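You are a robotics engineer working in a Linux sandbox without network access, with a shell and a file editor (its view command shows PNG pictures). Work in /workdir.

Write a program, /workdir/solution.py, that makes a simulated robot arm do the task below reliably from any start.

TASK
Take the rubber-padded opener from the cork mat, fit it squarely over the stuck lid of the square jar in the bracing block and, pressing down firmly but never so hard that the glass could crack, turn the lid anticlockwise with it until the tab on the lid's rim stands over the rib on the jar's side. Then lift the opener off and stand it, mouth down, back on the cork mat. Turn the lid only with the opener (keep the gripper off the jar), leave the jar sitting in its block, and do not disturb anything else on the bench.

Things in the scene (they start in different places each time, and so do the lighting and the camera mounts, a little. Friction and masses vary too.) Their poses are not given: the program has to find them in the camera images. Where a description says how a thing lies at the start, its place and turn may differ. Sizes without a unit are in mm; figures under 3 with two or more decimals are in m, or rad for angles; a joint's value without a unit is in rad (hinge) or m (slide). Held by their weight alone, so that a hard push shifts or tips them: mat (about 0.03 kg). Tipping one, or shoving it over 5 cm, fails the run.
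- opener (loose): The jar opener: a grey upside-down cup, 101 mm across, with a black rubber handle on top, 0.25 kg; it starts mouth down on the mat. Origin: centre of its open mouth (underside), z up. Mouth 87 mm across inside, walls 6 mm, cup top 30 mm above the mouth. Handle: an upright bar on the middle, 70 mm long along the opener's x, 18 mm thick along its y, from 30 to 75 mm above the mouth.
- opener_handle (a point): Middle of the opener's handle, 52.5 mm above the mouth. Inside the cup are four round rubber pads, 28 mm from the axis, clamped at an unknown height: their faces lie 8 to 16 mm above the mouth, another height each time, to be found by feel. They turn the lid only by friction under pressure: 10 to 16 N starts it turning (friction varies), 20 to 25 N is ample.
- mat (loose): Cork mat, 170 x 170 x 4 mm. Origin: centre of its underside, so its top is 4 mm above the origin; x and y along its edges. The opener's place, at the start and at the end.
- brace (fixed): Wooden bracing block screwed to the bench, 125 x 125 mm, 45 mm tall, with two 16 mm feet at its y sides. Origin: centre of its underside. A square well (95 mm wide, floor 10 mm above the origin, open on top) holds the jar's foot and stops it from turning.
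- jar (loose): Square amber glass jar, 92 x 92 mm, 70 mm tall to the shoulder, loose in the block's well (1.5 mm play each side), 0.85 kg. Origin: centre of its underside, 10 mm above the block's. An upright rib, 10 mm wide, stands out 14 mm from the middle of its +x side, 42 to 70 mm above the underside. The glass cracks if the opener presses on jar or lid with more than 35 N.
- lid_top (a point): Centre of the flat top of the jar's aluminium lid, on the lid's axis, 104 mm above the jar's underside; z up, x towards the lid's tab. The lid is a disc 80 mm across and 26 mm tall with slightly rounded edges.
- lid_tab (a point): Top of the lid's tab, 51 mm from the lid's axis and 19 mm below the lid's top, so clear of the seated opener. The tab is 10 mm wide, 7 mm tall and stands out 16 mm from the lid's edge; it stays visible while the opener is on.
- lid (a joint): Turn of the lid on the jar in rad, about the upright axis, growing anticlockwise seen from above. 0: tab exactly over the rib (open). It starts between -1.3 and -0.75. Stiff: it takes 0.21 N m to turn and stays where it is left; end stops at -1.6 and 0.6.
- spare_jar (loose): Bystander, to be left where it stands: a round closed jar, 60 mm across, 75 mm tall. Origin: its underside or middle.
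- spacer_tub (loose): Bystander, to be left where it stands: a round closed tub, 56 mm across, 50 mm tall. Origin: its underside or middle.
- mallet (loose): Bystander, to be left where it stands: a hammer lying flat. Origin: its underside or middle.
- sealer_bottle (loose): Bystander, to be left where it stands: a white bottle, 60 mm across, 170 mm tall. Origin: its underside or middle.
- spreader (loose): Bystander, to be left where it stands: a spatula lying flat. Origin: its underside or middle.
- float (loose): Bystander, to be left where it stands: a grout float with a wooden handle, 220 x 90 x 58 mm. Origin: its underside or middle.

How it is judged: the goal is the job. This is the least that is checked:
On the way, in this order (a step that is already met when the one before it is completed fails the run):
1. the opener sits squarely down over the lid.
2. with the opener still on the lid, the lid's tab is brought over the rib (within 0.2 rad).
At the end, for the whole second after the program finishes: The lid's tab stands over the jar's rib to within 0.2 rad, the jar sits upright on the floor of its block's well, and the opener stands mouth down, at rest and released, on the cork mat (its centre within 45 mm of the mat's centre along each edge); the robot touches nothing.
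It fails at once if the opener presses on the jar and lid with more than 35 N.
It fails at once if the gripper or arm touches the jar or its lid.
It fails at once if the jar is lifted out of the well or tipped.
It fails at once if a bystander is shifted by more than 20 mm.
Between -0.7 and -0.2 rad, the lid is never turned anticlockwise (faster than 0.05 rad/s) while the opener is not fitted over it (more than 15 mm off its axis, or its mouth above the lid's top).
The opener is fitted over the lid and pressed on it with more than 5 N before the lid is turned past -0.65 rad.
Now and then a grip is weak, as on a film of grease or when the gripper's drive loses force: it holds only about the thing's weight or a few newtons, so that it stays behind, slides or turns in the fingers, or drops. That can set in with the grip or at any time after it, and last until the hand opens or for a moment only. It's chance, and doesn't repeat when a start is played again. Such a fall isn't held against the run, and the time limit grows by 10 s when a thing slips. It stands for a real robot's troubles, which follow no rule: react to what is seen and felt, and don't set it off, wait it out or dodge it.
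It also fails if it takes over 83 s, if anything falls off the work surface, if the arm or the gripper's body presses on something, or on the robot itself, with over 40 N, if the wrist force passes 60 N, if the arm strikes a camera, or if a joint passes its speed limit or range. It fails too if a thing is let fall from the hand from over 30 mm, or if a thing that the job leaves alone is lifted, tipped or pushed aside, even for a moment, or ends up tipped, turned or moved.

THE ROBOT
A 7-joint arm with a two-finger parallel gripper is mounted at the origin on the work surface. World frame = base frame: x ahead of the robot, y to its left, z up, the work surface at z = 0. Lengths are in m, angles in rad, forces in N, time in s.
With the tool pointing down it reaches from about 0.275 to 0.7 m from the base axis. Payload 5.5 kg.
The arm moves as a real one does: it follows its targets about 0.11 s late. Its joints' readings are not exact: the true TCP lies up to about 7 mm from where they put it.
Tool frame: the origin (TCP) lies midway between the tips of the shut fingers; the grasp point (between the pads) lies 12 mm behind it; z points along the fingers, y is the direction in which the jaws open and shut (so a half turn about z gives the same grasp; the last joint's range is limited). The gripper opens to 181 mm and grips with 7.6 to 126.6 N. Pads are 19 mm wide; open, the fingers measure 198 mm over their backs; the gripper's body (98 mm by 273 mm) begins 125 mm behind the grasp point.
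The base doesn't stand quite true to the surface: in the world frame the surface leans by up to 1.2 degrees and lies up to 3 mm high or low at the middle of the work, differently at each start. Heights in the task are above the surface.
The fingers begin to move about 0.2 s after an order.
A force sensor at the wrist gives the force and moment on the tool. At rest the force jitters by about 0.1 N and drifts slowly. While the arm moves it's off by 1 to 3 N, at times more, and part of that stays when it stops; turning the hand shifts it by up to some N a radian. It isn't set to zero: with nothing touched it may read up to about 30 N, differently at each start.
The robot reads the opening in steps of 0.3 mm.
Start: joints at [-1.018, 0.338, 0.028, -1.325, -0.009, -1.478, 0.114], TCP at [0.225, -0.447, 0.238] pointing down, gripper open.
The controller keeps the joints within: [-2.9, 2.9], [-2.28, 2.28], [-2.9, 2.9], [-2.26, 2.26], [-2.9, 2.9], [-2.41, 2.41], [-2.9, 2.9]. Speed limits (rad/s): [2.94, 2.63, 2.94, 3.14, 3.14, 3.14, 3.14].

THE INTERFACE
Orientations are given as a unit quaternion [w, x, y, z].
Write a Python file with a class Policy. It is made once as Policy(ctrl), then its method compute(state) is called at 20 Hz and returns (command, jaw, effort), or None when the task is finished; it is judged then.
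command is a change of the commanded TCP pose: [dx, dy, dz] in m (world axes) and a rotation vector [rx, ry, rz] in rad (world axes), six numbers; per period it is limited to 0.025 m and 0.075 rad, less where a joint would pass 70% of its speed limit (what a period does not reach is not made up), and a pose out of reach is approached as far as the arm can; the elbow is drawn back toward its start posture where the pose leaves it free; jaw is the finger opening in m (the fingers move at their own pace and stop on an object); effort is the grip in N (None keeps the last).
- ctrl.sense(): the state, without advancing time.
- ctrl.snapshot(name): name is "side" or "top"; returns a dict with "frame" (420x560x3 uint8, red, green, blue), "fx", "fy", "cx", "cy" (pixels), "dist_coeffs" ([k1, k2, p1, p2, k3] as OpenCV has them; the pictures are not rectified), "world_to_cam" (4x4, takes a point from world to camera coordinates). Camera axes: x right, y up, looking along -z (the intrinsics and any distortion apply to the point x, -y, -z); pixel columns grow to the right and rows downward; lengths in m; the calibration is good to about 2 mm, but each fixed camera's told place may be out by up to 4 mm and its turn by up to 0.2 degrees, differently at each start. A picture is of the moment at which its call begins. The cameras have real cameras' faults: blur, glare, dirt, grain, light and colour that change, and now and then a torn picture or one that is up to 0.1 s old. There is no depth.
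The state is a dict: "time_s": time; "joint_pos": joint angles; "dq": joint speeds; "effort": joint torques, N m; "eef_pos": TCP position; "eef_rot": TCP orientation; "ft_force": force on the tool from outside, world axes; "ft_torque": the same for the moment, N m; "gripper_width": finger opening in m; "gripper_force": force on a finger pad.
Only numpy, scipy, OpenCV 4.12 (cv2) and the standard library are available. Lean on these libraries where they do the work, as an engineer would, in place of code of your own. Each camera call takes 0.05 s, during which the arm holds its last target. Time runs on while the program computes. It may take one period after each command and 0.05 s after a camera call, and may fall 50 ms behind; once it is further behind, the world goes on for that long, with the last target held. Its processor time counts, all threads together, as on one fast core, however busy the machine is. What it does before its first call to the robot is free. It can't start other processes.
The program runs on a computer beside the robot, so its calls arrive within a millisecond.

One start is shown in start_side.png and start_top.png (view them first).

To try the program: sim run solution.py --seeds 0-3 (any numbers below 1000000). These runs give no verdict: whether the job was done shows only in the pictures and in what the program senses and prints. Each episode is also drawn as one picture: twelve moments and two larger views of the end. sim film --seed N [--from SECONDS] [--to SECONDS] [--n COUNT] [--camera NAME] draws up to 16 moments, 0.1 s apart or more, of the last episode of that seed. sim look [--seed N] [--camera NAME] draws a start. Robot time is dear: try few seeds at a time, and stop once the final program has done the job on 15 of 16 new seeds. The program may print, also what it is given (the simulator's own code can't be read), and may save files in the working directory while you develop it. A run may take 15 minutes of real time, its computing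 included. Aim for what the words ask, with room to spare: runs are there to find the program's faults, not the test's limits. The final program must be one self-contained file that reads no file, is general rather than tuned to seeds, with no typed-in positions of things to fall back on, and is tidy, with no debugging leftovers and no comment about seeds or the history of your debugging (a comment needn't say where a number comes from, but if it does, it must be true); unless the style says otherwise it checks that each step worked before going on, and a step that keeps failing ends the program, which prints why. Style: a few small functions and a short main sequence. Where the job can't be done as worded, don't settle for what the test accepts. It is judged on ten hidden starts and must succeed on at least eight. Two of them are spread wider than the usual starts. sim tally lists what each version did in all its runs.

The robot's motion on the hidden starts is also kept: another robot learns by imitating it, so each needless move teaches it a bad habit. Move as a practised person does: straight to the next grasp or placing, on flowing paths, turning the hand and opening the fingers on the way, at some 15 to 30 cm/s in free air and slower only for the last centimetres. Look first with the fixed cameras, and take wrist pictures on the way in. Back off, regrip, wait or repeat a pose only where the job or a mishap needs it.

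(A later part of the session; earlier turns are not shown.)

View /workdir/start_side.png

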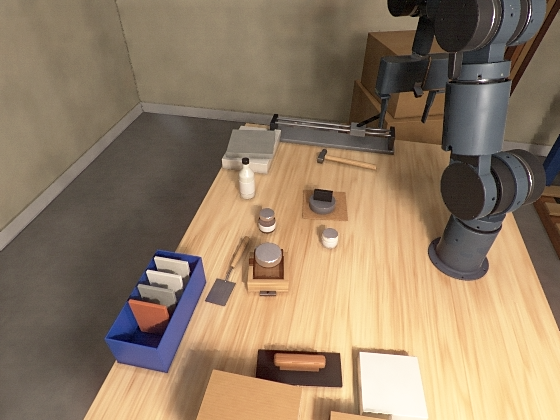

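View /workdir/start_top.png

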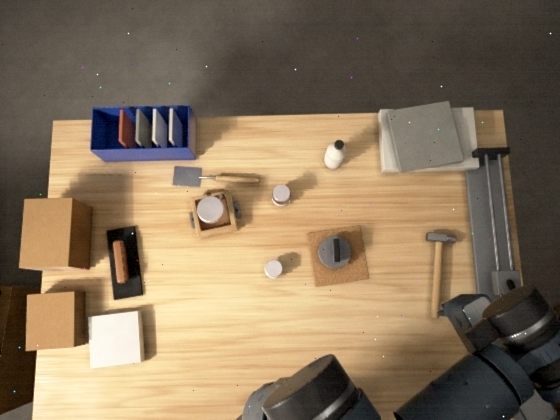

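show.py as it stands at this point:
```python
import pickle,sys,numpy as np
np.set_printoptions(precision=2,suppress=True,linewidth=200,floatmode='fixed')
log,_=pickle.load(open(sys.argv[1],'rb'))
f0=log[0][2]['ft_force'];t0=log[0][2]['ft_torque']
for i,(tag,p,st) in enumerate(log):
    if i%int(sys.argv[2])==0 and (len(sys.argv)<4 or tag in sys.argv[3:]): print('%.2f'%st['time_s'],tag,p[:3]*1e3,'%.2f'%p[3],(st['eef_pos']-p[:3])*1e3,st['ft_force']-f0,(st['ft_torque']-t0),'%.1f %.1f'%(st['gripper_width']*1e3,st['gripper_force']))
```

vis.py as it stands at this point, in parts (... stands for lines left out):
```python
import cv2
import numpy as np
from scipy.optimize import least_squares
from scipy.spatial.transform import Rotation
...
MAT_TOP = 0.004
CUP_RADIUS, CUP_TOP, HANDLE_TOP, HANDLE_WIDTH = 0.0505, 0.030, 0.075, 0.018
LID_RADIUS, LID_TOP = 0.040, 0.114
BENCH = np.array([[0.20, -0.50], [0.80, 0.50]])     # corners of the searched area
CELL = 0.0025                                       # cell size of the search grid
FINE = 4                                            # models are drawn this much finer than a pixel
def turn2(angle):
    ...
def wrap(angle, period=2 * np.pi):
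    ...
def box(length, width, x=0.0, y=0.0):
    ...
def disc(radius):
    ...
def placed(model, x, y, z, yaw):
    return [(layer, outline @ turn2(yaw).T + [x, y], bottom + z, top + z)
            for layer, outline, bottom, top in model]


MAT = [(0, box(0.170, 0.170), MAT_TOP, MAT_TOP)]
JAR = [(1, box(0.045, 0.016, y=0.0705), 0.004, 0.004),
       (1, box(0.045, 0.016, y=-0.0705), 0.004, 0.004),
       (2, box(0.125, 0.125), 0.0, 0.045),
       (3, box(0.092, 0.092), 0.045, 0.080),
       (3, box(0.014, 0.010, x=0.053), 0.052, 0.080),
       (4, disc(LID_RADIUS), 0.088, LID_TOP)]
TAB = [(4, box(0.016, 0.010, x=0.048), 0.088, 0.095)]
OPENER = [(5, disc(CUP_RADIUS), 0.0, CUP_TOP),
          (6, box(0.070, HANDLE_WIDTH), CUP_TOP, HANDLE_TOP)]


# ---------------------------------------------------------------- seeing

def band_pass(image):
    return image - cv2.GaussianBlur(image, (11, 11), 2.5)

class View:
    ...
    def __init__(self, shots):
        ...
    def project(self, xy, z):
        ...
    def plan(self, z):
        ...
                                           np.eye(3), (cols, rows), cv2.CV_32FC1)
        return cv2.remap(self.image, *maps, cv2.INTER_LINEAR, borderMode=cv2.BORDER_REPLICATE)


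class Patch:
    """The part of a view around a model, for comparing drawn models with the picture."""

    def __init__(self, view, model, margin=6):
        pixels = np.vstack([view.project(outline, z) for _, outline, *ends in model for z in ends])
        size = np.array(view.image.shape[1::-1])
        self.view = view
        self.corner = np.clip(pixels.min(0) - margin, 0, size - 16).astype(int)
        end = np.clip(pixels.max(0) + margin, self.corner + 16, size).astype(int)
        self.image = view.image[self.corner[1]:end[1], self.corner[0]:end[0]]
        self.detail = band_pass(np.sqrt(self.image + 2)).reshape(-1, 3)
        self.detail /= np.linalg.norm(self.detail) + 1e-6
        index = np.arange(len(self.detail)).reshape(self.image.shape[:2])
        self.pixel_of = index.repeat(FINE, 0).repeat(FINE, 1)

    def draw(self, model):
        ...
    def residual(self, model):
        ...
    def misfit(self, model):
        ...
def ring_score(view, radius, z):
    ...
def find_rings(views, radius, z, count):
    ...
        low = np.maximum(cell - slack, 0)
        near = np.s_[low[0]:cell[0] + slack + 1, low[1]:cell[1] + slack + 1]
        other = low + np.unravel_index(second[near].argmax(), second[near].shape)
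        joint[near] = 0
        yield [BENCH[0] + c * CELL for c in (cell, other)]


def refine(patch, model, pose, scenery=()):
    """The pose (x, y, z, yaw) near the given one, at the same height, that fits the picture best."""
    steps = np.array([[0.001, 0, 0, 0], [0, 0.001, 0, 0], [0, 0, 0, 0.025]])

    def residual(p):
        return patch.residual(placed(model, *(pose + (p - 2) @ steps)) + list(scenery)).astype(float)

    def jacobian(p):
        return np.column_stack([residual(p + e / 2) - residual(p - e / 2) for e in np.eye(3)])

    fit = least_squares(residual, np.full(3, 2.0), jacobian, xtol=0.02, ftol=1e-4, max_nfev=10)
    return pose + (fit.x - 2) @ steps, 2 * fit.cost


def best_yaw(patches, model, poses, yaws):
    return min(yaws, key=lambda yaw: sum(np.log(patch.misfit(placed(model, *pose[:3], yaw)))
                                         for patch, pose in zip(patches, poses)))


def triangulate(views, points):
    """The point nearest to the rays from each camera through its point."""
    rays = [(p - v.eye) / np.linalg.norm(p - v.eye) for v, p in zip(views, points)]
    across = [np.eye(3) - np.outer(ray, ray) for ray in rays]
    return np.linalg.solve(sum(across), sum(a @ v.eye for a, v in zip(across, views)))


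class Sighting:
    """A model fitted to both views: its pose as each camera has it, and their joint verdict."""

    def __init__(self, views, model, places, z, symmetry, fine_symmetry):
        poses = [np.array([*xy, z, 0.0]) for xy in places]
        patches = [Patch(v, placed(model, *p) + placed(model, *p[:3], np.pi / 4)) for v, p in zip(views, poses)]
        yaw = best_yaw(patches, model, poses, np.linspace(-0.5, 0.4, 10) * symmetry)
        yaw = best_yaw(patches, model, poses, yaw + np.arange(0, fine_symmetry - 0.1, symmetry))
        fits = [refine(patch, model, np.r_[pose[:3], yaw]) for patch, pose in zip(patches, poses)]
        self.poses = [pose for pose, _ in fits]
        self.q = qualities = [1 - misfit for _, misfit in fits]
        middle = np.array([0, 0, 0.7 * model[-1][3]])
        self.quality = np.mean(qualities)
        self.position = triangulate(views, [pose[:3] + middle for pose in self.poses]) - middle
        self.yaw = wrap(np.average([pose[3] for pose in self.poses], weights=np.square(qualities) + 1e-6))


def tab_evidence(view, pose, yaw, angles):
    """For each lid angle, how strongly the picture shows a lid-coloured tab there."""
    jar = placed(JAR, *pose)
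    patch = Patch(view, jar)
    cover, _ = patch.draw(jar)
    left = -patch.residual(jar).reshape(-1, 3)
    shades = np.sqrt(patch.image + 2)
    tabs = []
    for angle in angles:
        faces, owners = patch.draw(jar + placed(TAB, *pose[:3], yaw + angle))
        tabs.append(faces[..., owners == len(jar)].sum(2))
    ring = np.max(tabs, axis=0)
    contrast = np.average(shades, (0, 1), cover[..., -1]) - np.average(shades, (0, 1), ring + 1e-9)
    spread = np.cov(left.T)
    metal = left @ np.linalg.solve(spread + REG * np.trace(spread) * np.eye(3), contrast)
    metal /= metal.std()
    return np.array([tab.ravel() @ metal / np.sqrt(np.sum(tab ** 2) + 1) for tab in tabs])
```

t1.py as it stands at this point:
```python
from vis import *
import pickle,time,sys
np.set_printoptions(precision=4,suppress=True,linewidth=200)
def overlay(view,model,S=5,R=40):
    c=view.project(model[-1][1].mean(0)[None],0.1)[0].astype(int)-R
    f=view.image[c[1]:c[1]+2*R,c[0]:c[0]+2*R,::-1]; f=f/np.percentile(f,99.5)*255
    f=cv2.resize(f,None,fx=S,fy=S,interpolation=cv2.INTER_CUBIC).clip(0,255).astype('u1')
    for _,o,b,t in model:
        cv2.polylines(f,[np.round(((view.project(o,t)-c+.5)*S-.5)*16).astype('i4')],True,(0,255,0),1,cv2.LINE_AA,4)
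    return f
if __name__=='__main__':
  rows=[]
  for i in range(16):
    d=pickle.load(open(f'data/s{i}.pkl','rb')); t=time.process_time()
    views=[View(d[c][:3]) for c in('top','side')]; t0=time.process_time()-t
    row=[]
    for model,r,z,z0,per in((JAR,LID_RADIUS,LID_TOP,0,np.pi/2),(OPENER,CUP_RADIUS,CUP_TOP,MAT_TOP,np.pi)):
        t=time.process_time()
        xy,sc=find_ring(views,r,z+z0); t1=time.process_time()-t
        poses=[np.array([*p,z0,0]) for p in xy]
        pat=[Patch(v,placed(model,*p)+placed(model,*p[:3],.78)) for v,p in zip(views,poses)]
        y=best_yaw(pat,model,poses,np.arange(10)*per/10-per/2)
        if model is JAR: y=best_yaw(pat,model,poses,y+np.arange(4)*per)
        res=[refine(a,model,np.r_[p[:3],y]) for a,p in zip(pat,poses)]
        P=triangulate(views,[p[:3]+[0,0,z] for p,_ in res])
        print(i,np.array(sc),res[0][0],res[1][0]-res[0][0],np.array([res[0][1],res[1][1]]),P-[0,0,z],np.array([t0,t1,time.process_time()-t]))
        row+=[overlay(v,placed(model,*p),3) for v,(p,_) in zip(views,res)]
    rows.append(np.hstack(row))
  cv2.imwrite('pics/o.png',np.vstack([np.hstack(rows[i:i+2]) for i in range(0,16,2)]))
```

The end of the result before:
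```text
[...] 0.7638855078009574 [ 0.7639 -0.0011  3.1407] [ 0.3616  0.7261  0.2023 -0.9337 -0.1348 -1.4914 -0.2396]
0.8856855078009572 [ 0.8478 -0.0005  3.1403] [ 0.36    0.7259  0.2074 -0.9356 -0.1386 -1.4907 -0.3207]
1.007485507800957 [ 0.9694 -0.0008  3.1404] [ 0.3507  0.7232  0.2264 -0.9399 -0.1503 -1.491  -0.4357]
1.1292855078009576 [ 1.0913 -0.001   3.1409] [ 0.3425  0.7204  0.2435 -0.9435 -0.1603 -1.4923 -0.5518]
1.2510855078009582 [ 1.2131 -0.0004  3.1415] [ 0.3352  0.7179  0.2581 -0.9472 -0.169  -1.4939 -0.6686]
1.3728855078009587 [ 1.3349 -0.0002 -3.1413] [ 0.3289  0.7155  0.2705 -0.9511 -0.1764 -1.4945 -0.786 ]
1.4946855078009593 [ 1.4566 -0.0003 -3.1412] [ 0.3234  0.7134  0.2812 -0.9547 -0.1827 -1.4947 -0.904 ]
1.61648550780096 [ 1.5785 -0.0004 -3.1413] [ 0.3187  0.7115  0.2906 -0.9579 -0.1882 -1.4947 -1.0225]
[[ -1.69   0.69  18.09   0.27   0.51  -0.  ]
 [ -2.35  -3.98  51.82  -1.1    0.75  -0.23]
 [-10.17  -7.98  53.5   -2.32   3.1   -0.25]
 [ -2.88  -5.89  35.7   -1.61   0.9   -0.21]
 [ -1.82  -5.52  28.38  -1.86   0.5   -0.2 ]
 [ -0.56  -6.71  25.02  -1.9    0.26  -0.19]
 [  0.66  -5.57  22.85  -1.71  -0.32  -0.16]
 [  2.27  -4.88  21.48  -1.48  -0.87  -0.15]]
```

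```bash
cd /workdir; python3 - <<'E'
s=open('vis.py').read()
head='''"""Turn the stuck lid of the jar with the padded opener, then put the opener back on its mat.

Things are found by fitting drawn models to both cameras' pictures. The held opener is lined up
over the lid with the side camera, seated by feel and turned under force control.
"""
import cv2
import numpy as np
from scipy.optimize import least_squares
from scipy.spatial.transform import Rotation

cv2.setNumThreads(1)

# Things (m, rad)
MAT_TOP = 0.004
CUP_RADIUS, CUP_TOP, HANDLE_TOP, HANDLE_WIDTH = 0.0505, 0.030, 0.075, 0.018
LID_RADIUS, LID_TOP = 0.040, 0.114
START_ANGLES = np.arange(-1.45, -0.6, 0.02)
ALL_ANGLES = np.arange(-1.6, 0.6, 0.02)
ANGLE_TOLERANCE = 0.13

# Seeing
BENCH = np.array([[0.20, -0.55], [0.82, 0.55]])     # corners of the searched area
CELL = 0.0025                                       # cell size of the search grid
FINE = 4                                            # models are drawn this much finer than a pixel

# Moving (m, rad, s, N); a pose is (x, y, z, yaw), with the hand pointing down
PERIOD = 0.05
UP, TURN = np.eye(4)[2:]
SPEED, TURN_SPEED = 0.28, 1.2
JAW_OPEN, GRIP = 0.060, 70.0
HOLD_HEIGHT = 0.042         # fingertips above the opener's mouth
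CARRY_HEIGHT = 0.19         # mouth above the bench, clear of the tallest bystander
HOVER = 0.030               # mouth above the lid or mat where feeling starts
SENSOR_HEIGHT = 0.32        # force sensor above the opener's mouth
PRESS, BITE, TOO_HARD = 22.0, 13.0, 29.0
ATTEMPTS = 4


'''
body=s[s.index('# ------'):s.index('def refine')]
body=body.replace('''    def __init__(self, view, model, margin=6):''','''    def __init__(self, view, model, margin=6):''')
tail='''def refine(patch, model, pose, scenery=()):
    """The pose near the given one, at the same height, that fits best, and the share it explains."""
    steps = np.array([[0.001, 0, 0, 0], [0, 0.001, 0, 0], [0, 0, 0, 0.025]])
    start = np.full(3, 2.0)

    def residual(p):
        return patch.residual(placed(model, *(pose + (p - start) @ steps)) + list(scenery)).astype(float)

    def jacobian(p):
        return np.column_stack([residual(p + e / 2) - residual(p - e / 2) for e in np.eye(3)])

    fit = least_squares(residual, start, jacobian, xtol=0.02, ftol=1e-4, max_nfev=10)
    return pose + (fit.x - start) @ steps, 1 - 2 * fit.cost


def best_yaw(patches, model, poses, yaws):
    return min(yaws, key=lambda yaw: sum(np.log(patch.misfit(placed(model, *pose[:3], yaw)) + 1e-6)
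                                         for patch, pose in zip(patches, poses)))


def triangulate(views, points):
    """The point nearest to the rays from each camera through its point."""
    rays = [(p - v.eye) / np.linalg.norm(p - v.eye) for v, p in zip(views, points)]
    across = [np.eye(3) - np.outer(ray, ray) for ray in rays]
    return np.linalg.solve(sum(across), sum(a @ v.eye for a, v in zip(across, views)))


class Sighting:
    """A model fitted to the top and side views: its pose in each, and from both together."""

    def __init__(self, views, model, places, z):
        poses = [np.array([*xy, z, 0.0]) for xy in places]
        patches = [Patch(v, placed(model, *p) + placed(model, *p[:3], np.pi / 4)) for v, p in zip(views, poses)]
        yaw = best_yaw(patches, model, poses, np.arange(18) * np.pi / 18)
        yaw = best_yaw(patches, model, poses, yaw + np.arange(4) * np.pi / 2)
        poses, shares = zip(*(refine(patch, model, pose + yaw * TURN) for patch, pose in zip(patches, poses)))
        middle = 0.7 * model[-1][3] * UP[:3]
        self.in_top, self.in_side = poses
        self.quality = np.mean(shares)
        self.pose = np.r_[triangulate(views, [pose[:3] + middle for pose in poses]) - middle,
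                          np.average([pose[3] for pose in poses], weights=np.square(shares) + 1e-6)]


def find_jar(views):
    found = max((Sighting(views, JAR, places, 0.0) for places in find_rings(views, LID_RADIUS, LID_TOP, 2)),
                key=lambda sighting: sighting.quality)
    return found if found.quality > 0.3 else None


def find_opener(views, heights):
    found = max((Sighting(views, OPENER, places, z) for z in heights
                 for places in find_rings(views, CUP_RADIUS, z + CUP_TOP, 2)),
                key=lambda sighting: sighting.quality)
    return found if found.quality > 0.15 else None


def find_mat(views, opener):
    """The centre (x, y) of the mat under the opener."""
    half, slack = int(0.085 / CELL), int(0.05 / CELL)
    size = 2 * (half + slack) + 1
    plans = [cv2.GaussianBlur(np.sqrt(view.plan(MAT_TOP) + 2).sum(2), (0, 0), 0.8) for view in views]
    best = []
    for yaw in np.arange(0, np.pi / 2, 0.04):
        score = 0
        for plan, pose in zip(plans, (opener.in_top, opener.in_side)):
            rot = turn2(yaw)
            to_plan = np.c_[rot, (pose[:2] - BENCH[0]) / CELL - rot @ [size // 2, size // 2]][::-1]
            local = cv2.warpAffine(plan, to_plan, (size, size), flags=cv2.INTER_LINEAR | cv2.WARP_INVERSE_MAP,
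                                   borderMode=cv2.BORDER_REPLICATE)
            for flip in (np.transpose, np.asarray):
                slope = np.gradient(flip(local), axis=0)
                slope /= np.abs(slope) + 3 * np.median(np.abs(slope)) + 1e-3
                sides = cv2.blur(np.ascontiguousarray(slope), (2 * half + 1, 1))[:, half:-half]
                score = score + flip(sides[2 * half:] - sides[:-2 * half]).T
        cell = np.array(np.unravel_index(score.argmax(), score.shape))
        best.append((score.max(), *(opener.pose[:2] + turn2(yaw) @ (cell - slack) * CELL)))
    return np.array(max(best)[1:])


def find_tab(top, jar, angles):
    """The lid's angle, from where the top view shows a lid-coloured tab; None if it shows none."""
    patch = Patch(top, placed(JAR, *jar.in_top))
    pose, share = refine(patch, JAR, jar.in_top)
    body = placed(JAR, *pose)
    tabs = []
    for angle in angles:
        faces, owners = patch.draw(body + placed(TAB, *(pose + angle * TURN)))
        tabs.append(faces[..., owners == len(body)].sum(2).ravel())
    shades = np.sqrt(patch.image + 2).reshape(-1, 3)
    lid = patch.draw(body)[0][..., -1].ravel()
    contrast = np.average(shades, 0, lid + 1e-9) - np.average(shades, 0, np.max(tabs, axis=0) + 1e-9)
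    unexplained = -patch.residual(body)
    spread = np.cov(unexplained.T)
    metal = unexplained @ np.linalg.solve(spread + (0.003 * np.trace(spread) + 1e-12) * np.eye(3), contrast)
    evidence = np.array([tab @ metal / np.sqrt(tab @ tab + 1) for tab in tabs]) / (metal.std() + 1e-12)
    return angles[evidence.argmax()] if share > 0.3 and evidence.max() > 4 else None


def find_held_opener(side, expected, scenery):
    """The opener's pose in the side view, taken to be at the expected height."""
    patch = Patch(side, placed(OPENER, *expected) + placed(OPENER, *(expected - HOVER * UP)))
    guesses = [expected + [x, 0, z, 0] for x in np.arange(-0.012, 0.013, 0.004) for z in np.arange(-HOVER, 0.013, 0.003)]
    guess = min(guesses, key=lambda pose: patch.misfit(placed(HELD, *pose) + scenery))
    return refine(patch, HELD, guess, scenery)[0]


# ---------------------------------------------------------------- moving

class Mishap(Exception):
    """A step went wrong in a way that looking again and taking a new grip may mend."""


class Arm:
    """The robot's state and targets. Motions are generators that yield once per period."""

    def __init__(self, ctrl, state):
        self.ctrl, self.state = ctrl, state
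        self.target, self.home = self.pose, self.pose
        self.jaw, self.holding = JAW_OPEN, False

    @property
    def pose(self):
        axis = Rotation.from_quat(np.roll(self.state["eef_rot"], -1)).apply([1, 0, 0])
        return np.r_[self.state["eef_pos"], np.arctan2(axis[1], axis[0])]

    @property
    def wrench(self):
        return np.r_[self.state["ft_force"], self.state["ft_torque"]]

    def look(self, camera):
        return View([self.ctrl.snapshot(camera) for _ in range(3)])

    def step(self, change):
        self.target = self.target + change
        yield np.r_[change[:3], 0, 0, change[3]], self.jaw, GRIP
        if self.holding and abs(self.state["gripper_width"] - HANDLE_WIDTH) > 0.004:
            raise Mishap("the opener slipped in the fingers")

    def wait(self, periods):
        """Hold still; returns the mean wrench."""
        readings = []
        for _ in range(periods):
            yield from self.step(np.zeros(4))
            readings.append(self.wrench)
        return np.mean(readings, axis=0)

    def glide(self, *waypoints):
        """Follow the waypoints in one motion, with eased ends and rounded corners."""
        steps = []
        for leg in np.diff([self.target, *waypoints], axis=0):
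            count = 1 + int(max(np.linalg.norm(leg[:3]) / SPEED, abs(leg[3]) / TURN_SPEED) / PERIOD)
            steps += [leg / count] * count
        ease = np.hanning(10)[1:-1]
        for change in np.apply_along_axis(np.convolve, 0, steps, ease / ease.sum()):
            yield from self.step(change)

    def release(self):
        self.jaw, self.holding = JAW_OPEN, False
        for _ in range(30):
            if self.state["gripper_width"] > HANDLE_WIDTH + 0.012:
                return
            yield from self.wait(1)
        raise Mishap("the fingers did not open")


def pick_up(arm, opener):
    """Grip the handle of the opener that stands at the given pose."""
    grasp = opener + HOLD_HEIGHT * UP
    easy = (np.arctan2(grasp[1], grasp[0]) * 3 + arm.target[3]) / 4
    grasp[3] = easy + wrap(grasp[3] - easy, np.pi)
    yield from arm.glide(grasp + 0.10 * UP, grasp)
    arm.jaw = 0.0
    for _ in range(30):
        yield from arm.wait(1)
        if abs(arm.state["gripper_width"] - HANDLE_WIDTH) < 0.002 and arm.state["gripper_force"] > 1:
            arm.holding = True
            yield from arm.wait(1)
            return
    raise Mishap("the fingers missed the handle")


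def line_up(arm, jar):
    """Carry the opener over the lid; returns the hand pose that puts its mouth on the lid's top."""
    level = np.r_[jar.pose[:2], jar.pose[2] + LID_TOP + HOLD_HEIGHT, YAW(arm, jar)]
    high = (CARRY_HEIGHT - LID_TOP) * UP
    yield from arm.glide(np.r_[arm.target[:2], (level + high)[2], arm.target[3]], level + high, level + HOVER * UP)
    yield from arm.wait(3)
    side = arm.look("side")
    yield from arm.wait(1)
    expected = np.r_[jar.in_side[:2], LID_TOP, level[3]] + (arm.pose - level) * [1, 1, 1, 0]
    error = (find_held_opener(side, expected, placed(JAR, *jar.in_side)) - expected)[:3]
    # One picture does not show the error along the line of sight: take the likeliest one.
    sight = expected[:3] - side.eye
    sag = error[2] - sight[2] * (error[:2] @ sight[:2]) / (sight[:2] @ sight[:2])
    weight = np.array([1, 1, 2.0 if abs(sag) < 0.008 else 0.0])
    level[:3] -= error - sight * (weight * sight @ error) / (weight * sight @ sight)
    return level


def lever(wrench):
    """Where (x, y) from the hand's axis the opener's mouth is being pushed up."""
    fx, fy, fz, mx, my, _ = wrench
    return np.array([SENSOR_HEIGHT * fx - my, mx - SENSOR_HEIGHT * fy]) / max(fz, 1.0)


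def lower(arm, goal, slow_below):
    """Sink to the goal or to a touch; returns the free-air wrench and whether it touched."""
    readings = [arm.wrench]
    while arm.pose[2] > goal[2]:
        speed = np.clip(5 * (arm.target[2] - slow_below), 0.009, 0.030)
        yield from arm.step(np.r_[0.25 * (goal - arm.target)[:2], -speed * PERIOD, 0])
        readings.append(arm.wrench)
        if arm.wrench[2] - np.median(readings[-15:], axis=0)[2] > 3:
            return np.median(readings[-15:], axis=0), True
    return np.median(readings[-15:], axis=0), False


def fit_over_lid(arm, level):
    """Bring the cup's mouth down past the lid's edge; returns the wrench with nothing touched."""
    goal = level - 0.003 * UP
    for _ in range(6):
        zero, touched = yield from lower(arm, goal, goal[2] + 0.006)
        if not touched:
            return zero
        contact = arm.pose[2]
        yield from arm.step(0.6 * (contact - arm.target[2]) * UP)
        towards = lever((yield from arm.wait(4)) - zero)
        goal = np.r_[goal[:2] + 0.0035 * towards / np.linalg.norm(towards), contact - 0.004, goal[3]]
        yield from arm.glide(goal + 0.008 * UP)
    raise Mishap("the cup keeps landing on the lid's edge")


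def press_and_turn(arm, zero, angle):
    """Screw the pads down onto the lid and turn it by the angle.

    The hand is already turning when the pads meet the lid: starting the turn under load makes
    the arm's joints stick, and the force then jumps far past what the glass bears.
    """
    start, rate, turned = arm.target, 0.0, 0.0
    while turned < abs(angle):
        force = (arm.wrench - zero)[:3]
        biting = force[2] > BITE
        wanted = min(0.5, 0.25 + 2 * (abs(angle) - turned)) if biting else 0.35
        rate += np.clip(wanted - rate, -0.03, 0.015 if biting else 0.12)
        rise = 1.4e-5 * (force[2] - PRESS) + 6e-5 * max(force[2] - TOO_HARD + 3, 0)
        give = 2e-5 * (force[:2] - np.clip(force[:2], -1, 1))
        before = arm.pose[3]
        yield from arm.step(np.r_[give, rise, np.sign(angle) * rate * PERIOD])
        turned += biting * abs(wrap(arm.pose[3] - before))
        if start[2] - arm.pose[2] > 0.020 or abs(arm.target[3] - start[3]) > turned + 1.4:
            raise Mishap("the opener does not take the pressure")


def set_down(arm, spot):
    """Lift the opener, stand it on the spot (x, y, z) and let go."""
    stand = np.r_[spot, arm.target[3]] + HOLD_HEIGHT * UP
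    high = stand + CARRY_HEIGHT * UP
    yield from arm.glide(np.r_[arm.target[:2], high[2:]], high, stand + HOVER * UP)
    _, touched = yield from lower(arm, stand - 0.025 * UP, stand[2] + 0.001)
    if not touched:
        raise Mishap("the opener did not meet the mat")
    yield from arm.step(0.8 * (arm.pose[2] - arm.target[2]) * UP)
    yield from arm.release()
    yield from arm.glide(arm.target + 0.10 * UP)


def YAW(arm, jar):
    return 0.9 * np.sign(arm.target[3]) if jar.pose[1] > 0 else arm.target[3]


def open_jar(arm):
    views = [arm.look("top"), arm.look("side")]
    jar, opener = find_jar(views), find_opener(views, [MAT_TOP])
    angle = find_tab(views[0], jar, START_ANGLES)
    spot = np.r_[find_mat(views, opener), opener.pose[2]]
    try:
        yield from pick_up(arm, opener.pose)
        level = yield from line_up(arm, jar)
        zero = yield from fit_over_lid(arm, level)
        yield from press_and_turn(arm, zero, -angle + 0.05)
        yield from set_down(arm, spot)
    except Mishap as mishap:
        print(mishap)
    find_tab(arm.look("top"), jar, ALL_ANGLES)
    arm.look("side")


class Policy:
    def __init__(self, ctrl):
        self.arm = Arm(ctrl, ctrl.sense())
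        self.job = open_jar(self.arm)

    def compute(self, state):
        self.arm.state = state
        return next(self.job, None)
'''
body=body.replace('''HANDLE_TOP)]
''','''HANDLE_TOP)]
HELD = OPENER + [(6, box(0.019, 0.012, y=y), HOLD_HEIGHT, 0.150) for y in (-0.015, 0.015)]
''')
open('solution.py','w').write(head+body+tail)
E
cat > hooks.py <<'E'

import pickle, inspect
np.set_printoptions(precision=4,suppress=True,linewidth=200)
D=dict(log=[],pics=[],calls=[],tag='',id=0)
def _wrap(name):
    f=globals()[name]
    def show(r):
        if isinstance(r,Sighting): return (r.pose,round(r.quality,2))
        return r
    if inspect.isgeneratorfunction(f):
        def g(*a,**k):
            D['tag']=name; t=a[0].state['time_s']
            r=yield from f(*a,**k); D['calls'].append((name,t)); return r
    else:
        def g(*a,**k):
            r=f(*a,**k)
            if name=='find_held_opener': D.setdefault('held',[]).append((len(D['pics'])-1,a[1],r)); print('held err',None if r is None else (r-a[1])*1e3)
            elif name=='lever': print('RIM lever',r*1e3,a[0])
            else: print(name,show(r))
            return r
    globals()[name]=g
for n in 'find_jar find_opener find_tab find_held_opener lever pick_up line_up fit_over_lid press_and_turn set_down recover'.split():
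    if n in globals(): _wrap(n)
_P=Policy
class _C:
    def __init__(s,c): s.c=c; s.n=0
    def sense(s): return s.c.sense()
    def snapshot(s,n):
        r=s.c.snapshot(n)
        if s.n%3==0: D['pics'].append((n,D['tag'],s.c.sense(),[]))
        s.n+=1; D['pics'][-1][3].append(r)
        if not D['id']: D['id']=int(abs(r['world_to_cam'][0,3])*1e9%1e6); print('FILE data/r_%d.pkl'%D['id'])
        return r
class Policy(_P):
    def __init__(s,c): super().__init__(_C(c))
    def compute(s,st):
        D['log'].append((D['tag'],s.arm.target.copy(),st))
        try: r=super().compute(st)
        except Exception:
            import traceback; print(traceback.format_exc()); r=None
        if r is not None and 'TAMPER' in globals(): r=TAMPER(s,st,r)
        if r is None:
            pickle.dump(D,open('data/r_%d.pkl'%D['id'],'wb')); print([(n,round(t,1)) for n,t in D['calls']])
        return r
E
cat > go.sh <<'E'
cat solution.py hooks.py $2 > dev.py; sim run dev.py --seeds $1 > log.txt; grep -v -e FILE -e printed: -e drawn log.txt | sed 's/(forces smoothed.*limit)//'
awk '/^seed/{s=$2; sub(":","",s)} /FILE/{print "mv "$2" data/run"s".pkl"}' log.txt | sh; grep drawn log.txt | tail -1
E
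cat > show.py <<'E'
import pickle,sys,numpy as np
np.set_printoptions(precision=1,suppress=True,linewidth=200,floatmode='fixed',sign=' ')
for sd in sys.argv[1].split(','):
  log=pickle.load(open(f'data/run{sd}.pkl','rb'))['log']; print('seed',sd)
  W=lambda s:np.r_[s['ft_force'],s['ft_torque']]
  z=np.median([W(s) for t,_,s in log if t=='fit_over_lid'][:20] or [W(log[0][2])],0)
  for i,(tag,p,st) in enumerate(log):
    w=W(st)-z; lv=np.array([.31*w[0]-w[4],w[3]-.31*w[1]])/max(w[2],3)*1e3
    if i%int(sys.argv[2])==0 and tag in sys.argv[3:]: print('%.2f'%st['time_s'],tag[:4],p[:3]*1e3,'%.2f'%p[3],(st['eef_pos']-p[:3])*1e3,'F',w[:3],'lev',lv,'%.2f %.1f %.1f'%(w[5],st['gripper_width']*1e3,st['gripper_force']))
E
sh go.sh 1-3; python3 show.py 1,2,3 3 press_and_turn
```

```text
seed 1: ran (2.09 s, 0.49 s of it while the program computed)
  peaks : {'wrist_N': 0.03, 'joint_speed': 0.0}
    find_jar (array([0.6127, 0.241 , 0.0038, 0.4341]), np.float64(0.55))
    find_opener (array([ 0.5414, -0.2854,  0.0083,  0.4686]), np.float64(0.56))
    Traceback (most recent call last):
      File "/workdir/dev.py", line 518, in compute
        try: r=super().compute(st)
               ~~~~~~~~~~~~~~~^^^^
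      File "/workdir/dev.py", line 480, in compute
        return next(self.job, None)
      File "/workdir/dev.py", line 459, in open_jar
        angle = find_tab(views[0], jar, START_ANGLES)
      File "/workdir/dev.py", line 496, in g
        r=f(*a,**k)
      File "/workdir/dev.py", line 279, in find_tab
        metal = unexplained @ np.linalg.solve(spread + (0.003 * np.trace(spread) + 1e-12) * np.eye(3), contrast)
                                                                ~~~~~~~~^^^^^^^^
    ValueError: diag requires an array of at least two dimensions
    
    []
seed 2: ran (2.08 s, 0.48 s of it while the program computed)
  peaks : {'wrist_N': 0.04, 'joint_speed': 0.0}
    find_jar (array([ 0.6271, -0.2132, -0.0092,  5.8725]), np.float64(0.58))
    find_opener (array([0.5905, 0.3503, 0.003 , 2.4292]), np.float64(0.44))
    Traceback (most recent call last):
      File "/workdir/dev.py", line 518, in compute
        try: r=super().compute(st)
               ~~~~~~~~~~~~~~~^^^^
      File "/workdir/dev.py", line 480, in compute
        return next(self.job, None)
      File "/workdir/dev.py", line 459, in open_jar
        angle = find_tab(views[0], jar, START_ANGLES)
      File "/workdir/dev.py", line 496, in g
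        r=f(*a,**k)
      File "/workdir/dev.py", line 279, in find_tab
        metal = unexplained @ np.linalg.solve(spread + (0.003 * np.trace(spread) + 1e-12) * np.eye(3), contrast)
                                                                ~~~~~~~~^^^^^^^^
    ValueError: diag requires an array of at least two dimensions
    
    []
seed 3: ran (2.11 s, 0.51 s of it while the program computed)
  peaks : {'wrist_N': 0.03, 'joint_speed': 0.0}
    find_jar (array([ 0.5451,  0.2538, -0.0056,  0.0798]), np.float64(0.63))
    find_opener (array([ 0.5711, -0.2944,  0.001 ,  0.7966]), np.float64(0.5))
    Traceback (most recent call last):
      File "/workdir/dev.py", line 518, in compute
        try: r=super().compute(st)
               ~~~~~~~~~~~~~~~^^^^
      File "/workdir/dev.py", line 480, in compute
        return next(self.job, None)
      File "/workdir/dev.py", line 459, in open_jar
        angle = find_tab(views[0], jar, START_ANGLES)
      File "/workdir/dev.py", line 496, in g
        r=f(*a,**k)
      File "/workdir/dev.py", line 279, in find_tab
        metal = unexplained @ np.linalg.solve(spread + (0.003 * np.trace(spread) + 1e-12) * np.eye(3), contrast)
                                                                ~~~~~~~~^^^^^^^^
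    ValueError: diag requires an array of at least two dimensions
    
    []
3 run
seed 1
seed 2
seed 3
```

```bash
cd /workdir; sed -i 's/unexplained = -patch.residual(body)$/unexplained = -patch.residual(body).reshape(-1, 3)/' solution.py; sed -i 's/^from vis import/from solution import/' t1.py
cat > t5.py <<'E'
from t1 import *
rows=[]
for i in range(40):
    d=pickle.load(open(f'data/s{i}.pkl','rb'));t=time.process_time()
    views=[View(d[c][:3]) for c in('top','side')]
    j=find_jar(views);o=find_opener(views,[MAT_TOP]);a=find_tab(views[0],j,START_ANGLES);m=find_mat(views,o)
    print(i,'%.2f %.2f %.2f %.2f'%(wrap(j.pose[3]),a,j.quality,o.quality),(m-o.pose[:2])*1e3,'%.2f'%(time.process_time()-t))
    rows.append(overlay(views[0],placed([(0,disc(.085),0,0)],*(m-o.pose[:2]+o.in_top[:2]),.004,0),2,45))
cv2.imwrite('pics/o.png',np.vstack([np.hstack(rows[i:i+8]) for i in range(0,40,8)]))
E
OMP_NUM_THREADS=1 python3 t5.py
```

View /workdir/pics/o.png

```text
0 -0.48 -0.97 0.52 0.41 [13.6072 -8.4317] 0.56
1 0.43 -1.05 0.55 0.56 [-1.7352 15.1076] 0.54
2 -0.41 -0.91 0.58 0.44 [  0.5005 -18.1934] 0.50
3 0.08 -0.91 0.63 0.50 [ -9.0741 -18.5111] 0.57
4 -0.41 -0.77 0.55 0.36 [29.1545 16.771 ] 0.53
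5 -0.22 -0.99 0.56 0.45 [  3.8459 -22.0275] 0.52
6 -0.12 -1.17 0.57 0.49 [  3.846  -12.9019] 0.47
7 -0.27 -0.87 0.59 0.48 [21.0914 -3.3771] 0.53
8 0.28 -0.95 0.64 0.52 [11.0922 11.5418] 0.50
9 0.28 -0.89 0.53 0.49 [ -7.8679 -17.8703] 0.51
10 -0.35 -0.87 0.58 0.40 [-26.0249  15.1313] 0.49
11 -0.47 -0.97 0.58 0.44 [21.6497  5.5939] 0.43
12 -0.32 -0.77 0.52 0.55 [  2.2738 -13.2695] 0.46
13 -0.24 -1.23 0.57 0.40 [29.9294  4.0905] 0.52
14 0.35 -0.93 0.52 0.41 [  3.4909 -12.2602] 0.46
15 -0.46 -1.13 0.57 0.49 [ 2.4897 -0.2267] 0.53
16 -0.15 -1.17 0.56 0.50 [-6.3572 -6.3904] 0.43
17 -0.13 -0.97 0.53 0.51 [ -3.7853 -15.3516] 0.50
18 -0.42 -0.91 0.54 0.57 [-10.2919   7.0941] 0.49
19 -0.45 -1.03 0.58 0.45 [12.5 17.5] 0.44
20 0.02 -1.29 0.60 0.46 [  7.9298 -18.5302] 0.47
21 -0.40 -1.17 0.54 0.24 [-12.9172 -12.5756] 0.45
22 0.15 -1.19 0.54 0.41 [-12.7143 -12.7807] 0.48
23 -0.39 -0.93 0.57 0.49 [-17.3313 -12.2322] 0.48
24 0.01 -1.09 0.57 0.41 [24.8383 -3.7826] 0.48
25 -0.12 -0.87 0.59 0.44 [ 3.8195 23.4075] 0.58
26 0.20 -0.83 0.58 0.45 [10.8248  2.7969] 0.50
27 -0.17 -1.11 0.39 0.57 [-18.5201  -4.4164] 0.50
28 -0.47 -0.99 0.50 0.60 [19.912   3.1245] 0.46
29 -0.23 -1.03 0.58 0.30 [ 16.9697 -10.8757] 0.52
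30 0.11 -0.89 0.56 0.46 [  1.1209 -15.7716] 0.53
31 -0.03 -1.11 0.52 0.50 [-12.3941 -10.1309] 0.52
32 -0.18 -1.19 0.65 0.46 [-29.0979  11.6   ] 0.52
33 -0.24 -1.27 0.54 0.40 [-23.2818  19.0842] 0.51
34 0.15 -1.21 0.62 0.50 [23.0436  0.4916] 0.52
35 0.44 -0.95 0.51 0.49 [ 31.4658 -12.8899] 0.50
36 -0.09 -1.01 0.62 0.45 [ -9.2218 -25.4206] 0.55
37 0.21 -0.91 0.54 0.47 [ 5.5839 21.7961] 0.54
38 0.15 -1.05 0.43 0.33 [22.5 25. ] 0.49
39 -0.19 -0.75 0.60 0.51 [26.4218 20.812 ] 0.47
```

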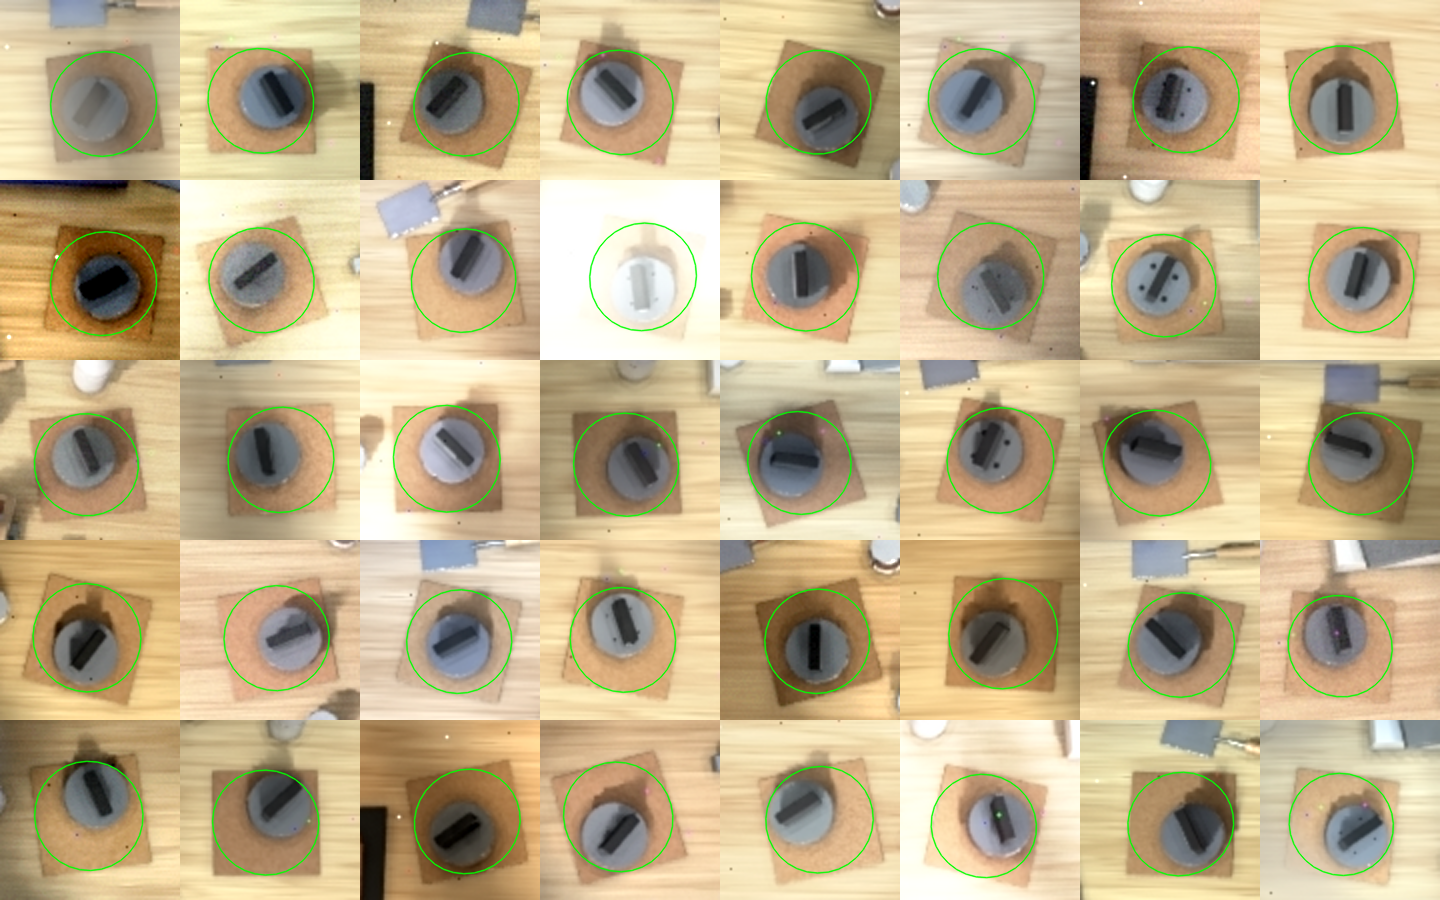

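```bash
cd /workdir; sh go.sh 1-3; python3 show.py 1,2,3 3 press_and_turn
```

```text
seed 1: ran (20.93 s, 0.68 s of it while the program computed)
  peaks : {'wrist_N': 38.38, 'joint_speed': 0.23}
    find_jar (array([0.6127, 0.241 , 0.0038, 0.4341]), np.float64(0.55))
    find_opener (array([ 0.5414, -0.2854,  0.0083,  0.4686]), np.float64(0.56))
    find_tab -1.0499999999999996
    held err [ 2.5696 -1.7195  0.     72.3609]
    RIM lever [ 49.7462 -34.4867] [ 0.3471  1.8834 10.6637  0.2349 -0.4194  0.077 ]
    find_tab 0.14000000000000146
    [('pick_up', 0.0), ('line_up', 3.4), ('fit_over_lid', 6.9), ('press_and_turn', 10.6), ('set_down', 13.7)]
seed 2: ran (21.14 s, 0.74 s of it while the program computed)
  peaks : {'wrist_N': 20.89, 'joint_speed': 0.3}
    find_jar (array([ 0.6271, -0.2132, -0.0092,  5.8725]), np.float64(0.58))
    find_opener (array([0.5905, 0.3503, 0.003 , 2.4292]), np.float64(0.44))
    find_tab -0.9099999999999995
    held err [  4.3864   0.0697   0.     -21.4124]
    find_tab -0.6199999999999992
    [('pick_up', 0.0), ('line_up', 5.2), ('fit_over_lid', 8.8), ('press_and_turn', 10.9), ('set_down', 13.7)]
seed 3: ran (20.05 s, 0.75 s of it while the program computed)
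  peaks : {'wrist_N': 36.66, 'joint_speed': 0.24}
    find_jar (array([ 0.5451,  0.2538, -0.0056,  0.0798]), np.float64(0.63))
    find_opener (array([ 0.5711, -0.2944,  0.001 ,  0.7966]), np.float64(0.5))
    find_tab -0.9099999999999995
    held err [ 7.2217  0.1045 -3.     33.3086]
    find_tab 0.0800000000000014
    [('pick_up', 0.0), ('line_up', 3.7), ('fit_over_lid', 7.3), ('press_and_turn', 9.4), ('set_down', 12.5)]
3 run
seed 3 drawn, picture: /workdir/pics/film_48_3.png
seed 1
10.68 pres [ 613.1  240.1  150.8] 0.91 [ 0.5 -0.1  1.5] F [-0.0  0.1 -0.1] lev [-3.6 -2.7] -0.01 17.3 69.9
10.82 pres [ 613.1  240.1  149.9] 0.95 [ 0.1 -0.3  1.1] F [-0.1  0.6  0.1] lev [ -3.9 -60.8] 0.00 17.3 69.9
10.97 pres [ 613.1  240.1  149.0] 1.01 [-1.1 -0.2  0.2] F [ 0.4 -0.3  0.6] lev [ 45.3  12.2] 0.01 17.3 69.9
11.12 pres [ 613.1  240.1  148.1] 1.06 [-1.7  1.1 -0.5] F [-0.5 -1.1 17.8] lev [-21.2  -1.2] -0.22 17.3 70.0
11.28 pres [ 613.1  240.1  149.1] 1.12 [-1.3  1.0 -2.0] F [-6.0 -0.7 43.0] lev [-86.8  -0.6] -0.24 17.3 70.1
11.43 pres [ 612.8  240.0  151.4] 1.18 [ 0.0  1.4 -3.7] F [-0.0 -3.6 11.9] lev [-12.5   2.1] -0.14 17.3 70.0
11.57 pres [ 612.8  239.9  150.9] 1.24 [ 0.2  1.8 -3.1] F [ 2.1 -2.4 13.5] lev [97.3 -0.5] -0.19 17.3 70.0
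11.72 pres [ 612.9  239.8  150.5] 1.29 [-0.1  1.6 -2.8] F [ 2.8 -1.3 15.4] lev [ 115.7    7.9] -0.18 17.3 70.0
11.88 pres [ 613.0  239.8  150.3] 1.36 [-0.3  1.5 -2.7] F [ 1.8 -0.8 19.1] lev [ 65.1   0.9] -0.17 17.3 70.0
12.03 pres [ 613.0  239.8  150.2] 1.43 [-0.4  1.5 -2.6] F [ 1.3 -1.5 21.1] lev [ 29.6   5.6] -0.17 17.3 70.0
12.18 pres [ 613.0  239.7  150.2] 1.50 [-0.5  1.4 -2.6] F [-0.6 -1.5 22.2] lev [-11.6  -0.9] -0.16 17.3 70.0
12.32 pres [ 613.0  239.7  150.2] 1.58 [-0.6  1.3 -2.6] F [-0.8 -2.4 22.5] lev [-26.6   5.5] -0.16 17.3 70.0
12.47 pres [ 613.0  239.6  150.2] 1.65 [-0.7  1.3 -2.7] F [-2.3 -2.5 23.4] lev [-57.3   2.2] -0.15 17.3 70.0
12.62 pres [ 612.9  239.5  150.3] 1.73 [-0.8  1.2 -2.7] F [-2.0 -2.5 23.0] lev [-52.7   1.5] -0.14 17.3 70.0
12.78 pres [ 612.8  239.4  150.3] 1.80 [-0.9  1.2 -2.8] F [-2.1 -2.9 22.6] lev [-53.1   5.0] -0.12 17.3 70.0
12.93 pres [ 612.8  239.3  150.3] 1.88 [-1.0  1.1 -2.8] F [-1.0 -2.8 22.5] lev [-34.6   3.9] -0.12 17.3 70.0
13.07 pres [ 612.8  239.2  150.3] 1.95 [-1.0  1.0 -2.8] F [-1.5 -2.3 22.2] lev [-40.2  -3.7] -0.10 17.3 70.0
13.22 pres [ 612.8  239.1  150.4] 2.03 [-1.1  0.9 -2.8] F [-1.2 -3.1 22.3] lev [-36.3   4.6] -0.08 17.3 70.0
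13.38 pres [ 612.7  239.0  150.4] 2.10 [-1.1  0.9 -2.8] F [-1.3 -2.7 22.1] lev [-35.2  -1.9] -0.07 17.3 70.0
13.53 pres [ 612.7  238.9  150.4] 2.17 [-1.2  0.8 -2.8] F [-1.1 -3.3 21.7] lev [-30.4   4.4] -0.06 17.3 70.0
13.68 pres [ 612.7  238.7  150.3] 2.23 [-1.2  0.8 -2.7] F [-0.6 -3.5 21.6] lev [-14.6   8.0] -0.04 17.3 70.0
seed 2
11.00 pres [ 622.8 -213.6  141.4] -0.69 [ 0.1 -0.3  1.1] F [ 0.2  0.1 -0.1] lev [20.0 -1.0] -0.00 17.3 69.6
11.15 pres [ 622.8 -213.6  140.5] -0.64 [-0.3  0.0  0.6] F [ 1.5 -2.3  0.4] lev [346.4  -2.4] -0.03 17.3 69.6
11.30 pres [ 622.8 -213.6  139.6] -0.59 [-0.3  1.9 -0.7] F [ 1.3 -1.4  0.6] lev [305.0 -31.9] -0.02 17.3 69.6
11.45 pres [ 622.8 -213.7  138.7] -0.54 [-0.4  2.3 -1.7] F [ 2.0 -1.9  0.7] lev [436.4  -7.2] -0.03 17.3 69.6
11.60 pres [ 622.9 -213.7  137.9] -0.48 [-0.4  2.1 -2.4] F [ 2.0 -0.8 15.0] lev [ 88.9   6.9] -0.23 17.3 69.6
11.75 pres [ 622.9 -213.7  137.8] -0.43 [-0.1  2.1 -2.6] F [  1.0   1.4  23.6] lev [ 20.9   3.2] -0.23 17.3 69.6
11.90 pres [ 622.9 -213.7  137.9] -0.36 [-0.0  2.3 -2.6] F [  1.0   1.5  22.4] lev [ 29.9   7.5] -0.25 17.3 69.6
12.05 pres [ 623.0 -213.7  137.9] -0.29 [ 0.1  2.5 -2.6] F [  1.7   2.2  22.3] lev [ 42.6   8.0] -0.25 17.3 69.6
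12.20 pres [ 623.0 -213.6  137.9] -0.22 [ 0.1  2.7 -2.6] F [  1.9   2.7  22.6] lev [ 48.3  10.7] -0.26 17.3 69.6
12.35 pres [ 623.1 -213.4  137.9] -0.14 [ 0.2  2.9 -2.6] F [  2.0   3.5  22.6] lev [ 49.6   7.2] -0.27 17.3 69.6
12.50 pres [ 623.1 -213.3  138.0] -0.07 [ 0.2  3.1 -2.7] F [  1.9   3.4  22.5] lev [ 49.3  16.9] -0.28 17.3 69.6
12.65 pres [ 623.2 -213.1  138.0] 0.01 [ 0.3  3.3 -2.7] F [  1.6   4.5  23.1] lev [ 42.7   9.5] -0.29 17.3 69.6
12.80 pres [ 623.2 -212.9  138.0] 0.08 [ 0.3  3.4 -2.7] F [  1.7   5.6  22.9] lev [ 42.1   0.7] -0.29 17.3 69.6
12.95 pres [ 623.2 -212.6  138.1] 0.16 [ 0.2  3.4 -2.8] F [  1.7   4.9  22.8] lev [ 40.4  12.9] -0.30 17.3 69.6
13.10 pres [ 623.3 -212.4  138.1] 0.23 [ 0.2  3.5 -2.8] F [  1.6   5.9  22.8] lev [ 35.2   4.0] -0.31 17.3 69.6
13.25 pres [ 623.3 -212.1  138.1] 0.31 [ 0.2  3.6 -2.8] F [  0.8   6.5  23.1] lev [20.6 -1.5] -0.31 17.3 69.6
13.40 pres [ 623.3 -211.8  138.2] 0.38 [ 0.1  3.6 -2.8] F [  0.8   5.7  22.7] lev [ 16.4   9.6] -0.31 17.3 69.6
13.55 pres [ 623.3 -211.5  138.2] 0.45 [ 0.0  3.7 -2.9] F [  0.2   6.1  22.3] lev [ 3.6  4.5] -0.31 17.3 69.6
seed 3
9.54 pres [ 538.4  251.4  145.2] 0.94 [ 0.1 -0.5  1.0] F [ 0.2 -0.2  0.0] lev [ 31.6  16.3] -0.01 17.3 69.8
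9.69 pres [ 538.4  251.4  144.3] 0.99 [-0.5 -0.7  0.7] F [ 0.1 -0.2  0.2] lev [  7.3  22.8] -0.01 17.3 69.8
9.84 pres [ 538.4  251.4  143.4] 1.04 [-1.5 -0.2  0.3] F [ 0.1 -0.2 -0.1] lev [ 12.2  21.0] 0.00 17.3 69.8
9.99 pres [ 538.4  251.4  142.5] 1.09 [-2.4  1.3 -0.3] F [-0.1  0.1 -0.6] lev [-17.7 -15.2] -0.00 17.3 69.8
10.14 pres [ 538.3  251.4  141.8] 1.15 [-2.1  1.0 -0.4] F [-2.5 -0.1 19.2] lev [-71.5  -5.0] -0.21 17.3 69.9
10.29 pres [ 538.2  251.4  142.3] 1.20 [-1.6  0.7 -1.3] F [-4.1 -1.7 37.3] lev [-64.4   5.7] -0.21 17.3 69.9
10.44 pres [ 537.9  251.3  145.0] 1.27 [-0.7  1.0 -3.8] F [-6.1 -5.0 22.3] lev [-151.2    5.9] -0.21 17.3 69.9
10.59 pres [ 537.8  251.1  144.7] 1.33 [-0.3  1.6 -3.2] F [-0.4 -2.7 10.6] lev [-8.8 -7.4] -0.22 17.3 69.9
10.74 pres [ 537.8  251.0  144.3] 1.38 [-0.5  1.4 -2.8] F [ 1.3 -1.7 13.4] lev [ 63.4 -10.4] -0.25 17.3 69.9
10.89 pres [ 537.8  251.0  144.0] 1.44 [-0.6  1.0 -2.6] F [ 2.5 -1.5 16.2] lev [105.0  -2.3] -0.26 17.3 69.9
11.04 pres [ 537.9  250.9  143.8] 1.50 [-0.6  0.8 -2.4] F [ 3.4 -1.8 18.3] lev [127.4  -1.6] -0.27 17.3 70.0
11.19 pres [ 538.1  250.9  143.6] 1.57 [-0.6  0.6 -2.3] F [ 4.6 -1.1 18.9] lev [161.7  -9.7] -0.27 17.3 70.0
11.34 pres [ 538.3  250.8  143.5] 1.65 [-0.5  0.4 -2.2] F [ 5.9 -2.1 19.9] lev [ 194.4    0.3] -0.29 17.3 70.0
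11.49 pres [ 538.6  250.8  143.4] 1.72 [-0.4  0.3 -2.1] F [ 5.8 -2.2 20.0] lev [ 197.5    2.6] -0.29 17.3 70.0
11.64 pres [ 538.9  250.7  143.4] 1.80 [-0.2  0.3 -2.1] F [ 7.2 -2.6 20.8] lev [ 222.2    3.8] -0.30 17.3 70.0
11.79 pres [ 539.3  250.6  143.3] 1.87 [-0.1  0.3 -2.0] F [ 7.3 -2.4 20.7] lev [237.2  -0.4] -0.32 17.3 70.1
11.94 pres [ 539.7  250.5  143.3] 1.95 [ 0.1  0.3 -2.0] F [ 8.1 -2.2 21.6] lev [239.5  -6.4] -0.32 17.3 70.1
12.09 pres [ 540.1  250.4  143.3] 2.02 [ 0.3  0.4 -1.9] F [ 7.9 -3.0 22.1] lev [ 229.1    0.6] -0.31 17.3 70.0
12.24 pres [ 540.5  250.3  143.3] 2.10 [ 0.5  0.5 -2.0] F [ 7.7 -3.1 22.7] lev [ 222.5    1.9] -0.31 17.3 70.0
12.39 pres [ 540.9  250.1  143.3] 2.17 [ 0.7  0.7 -2.0] F [ 6.9 -2.5 22.4] lev [203.2  -4.0] -0.30 17.3 70.0
12.54 pres [ 541.3  250.0  143.3] 2.23 [ 0.7  0.9 -2.0] F [ 7.7 -2.3 22.6] lev [218.4  -0.6] -0.30 17.3 70.0
```

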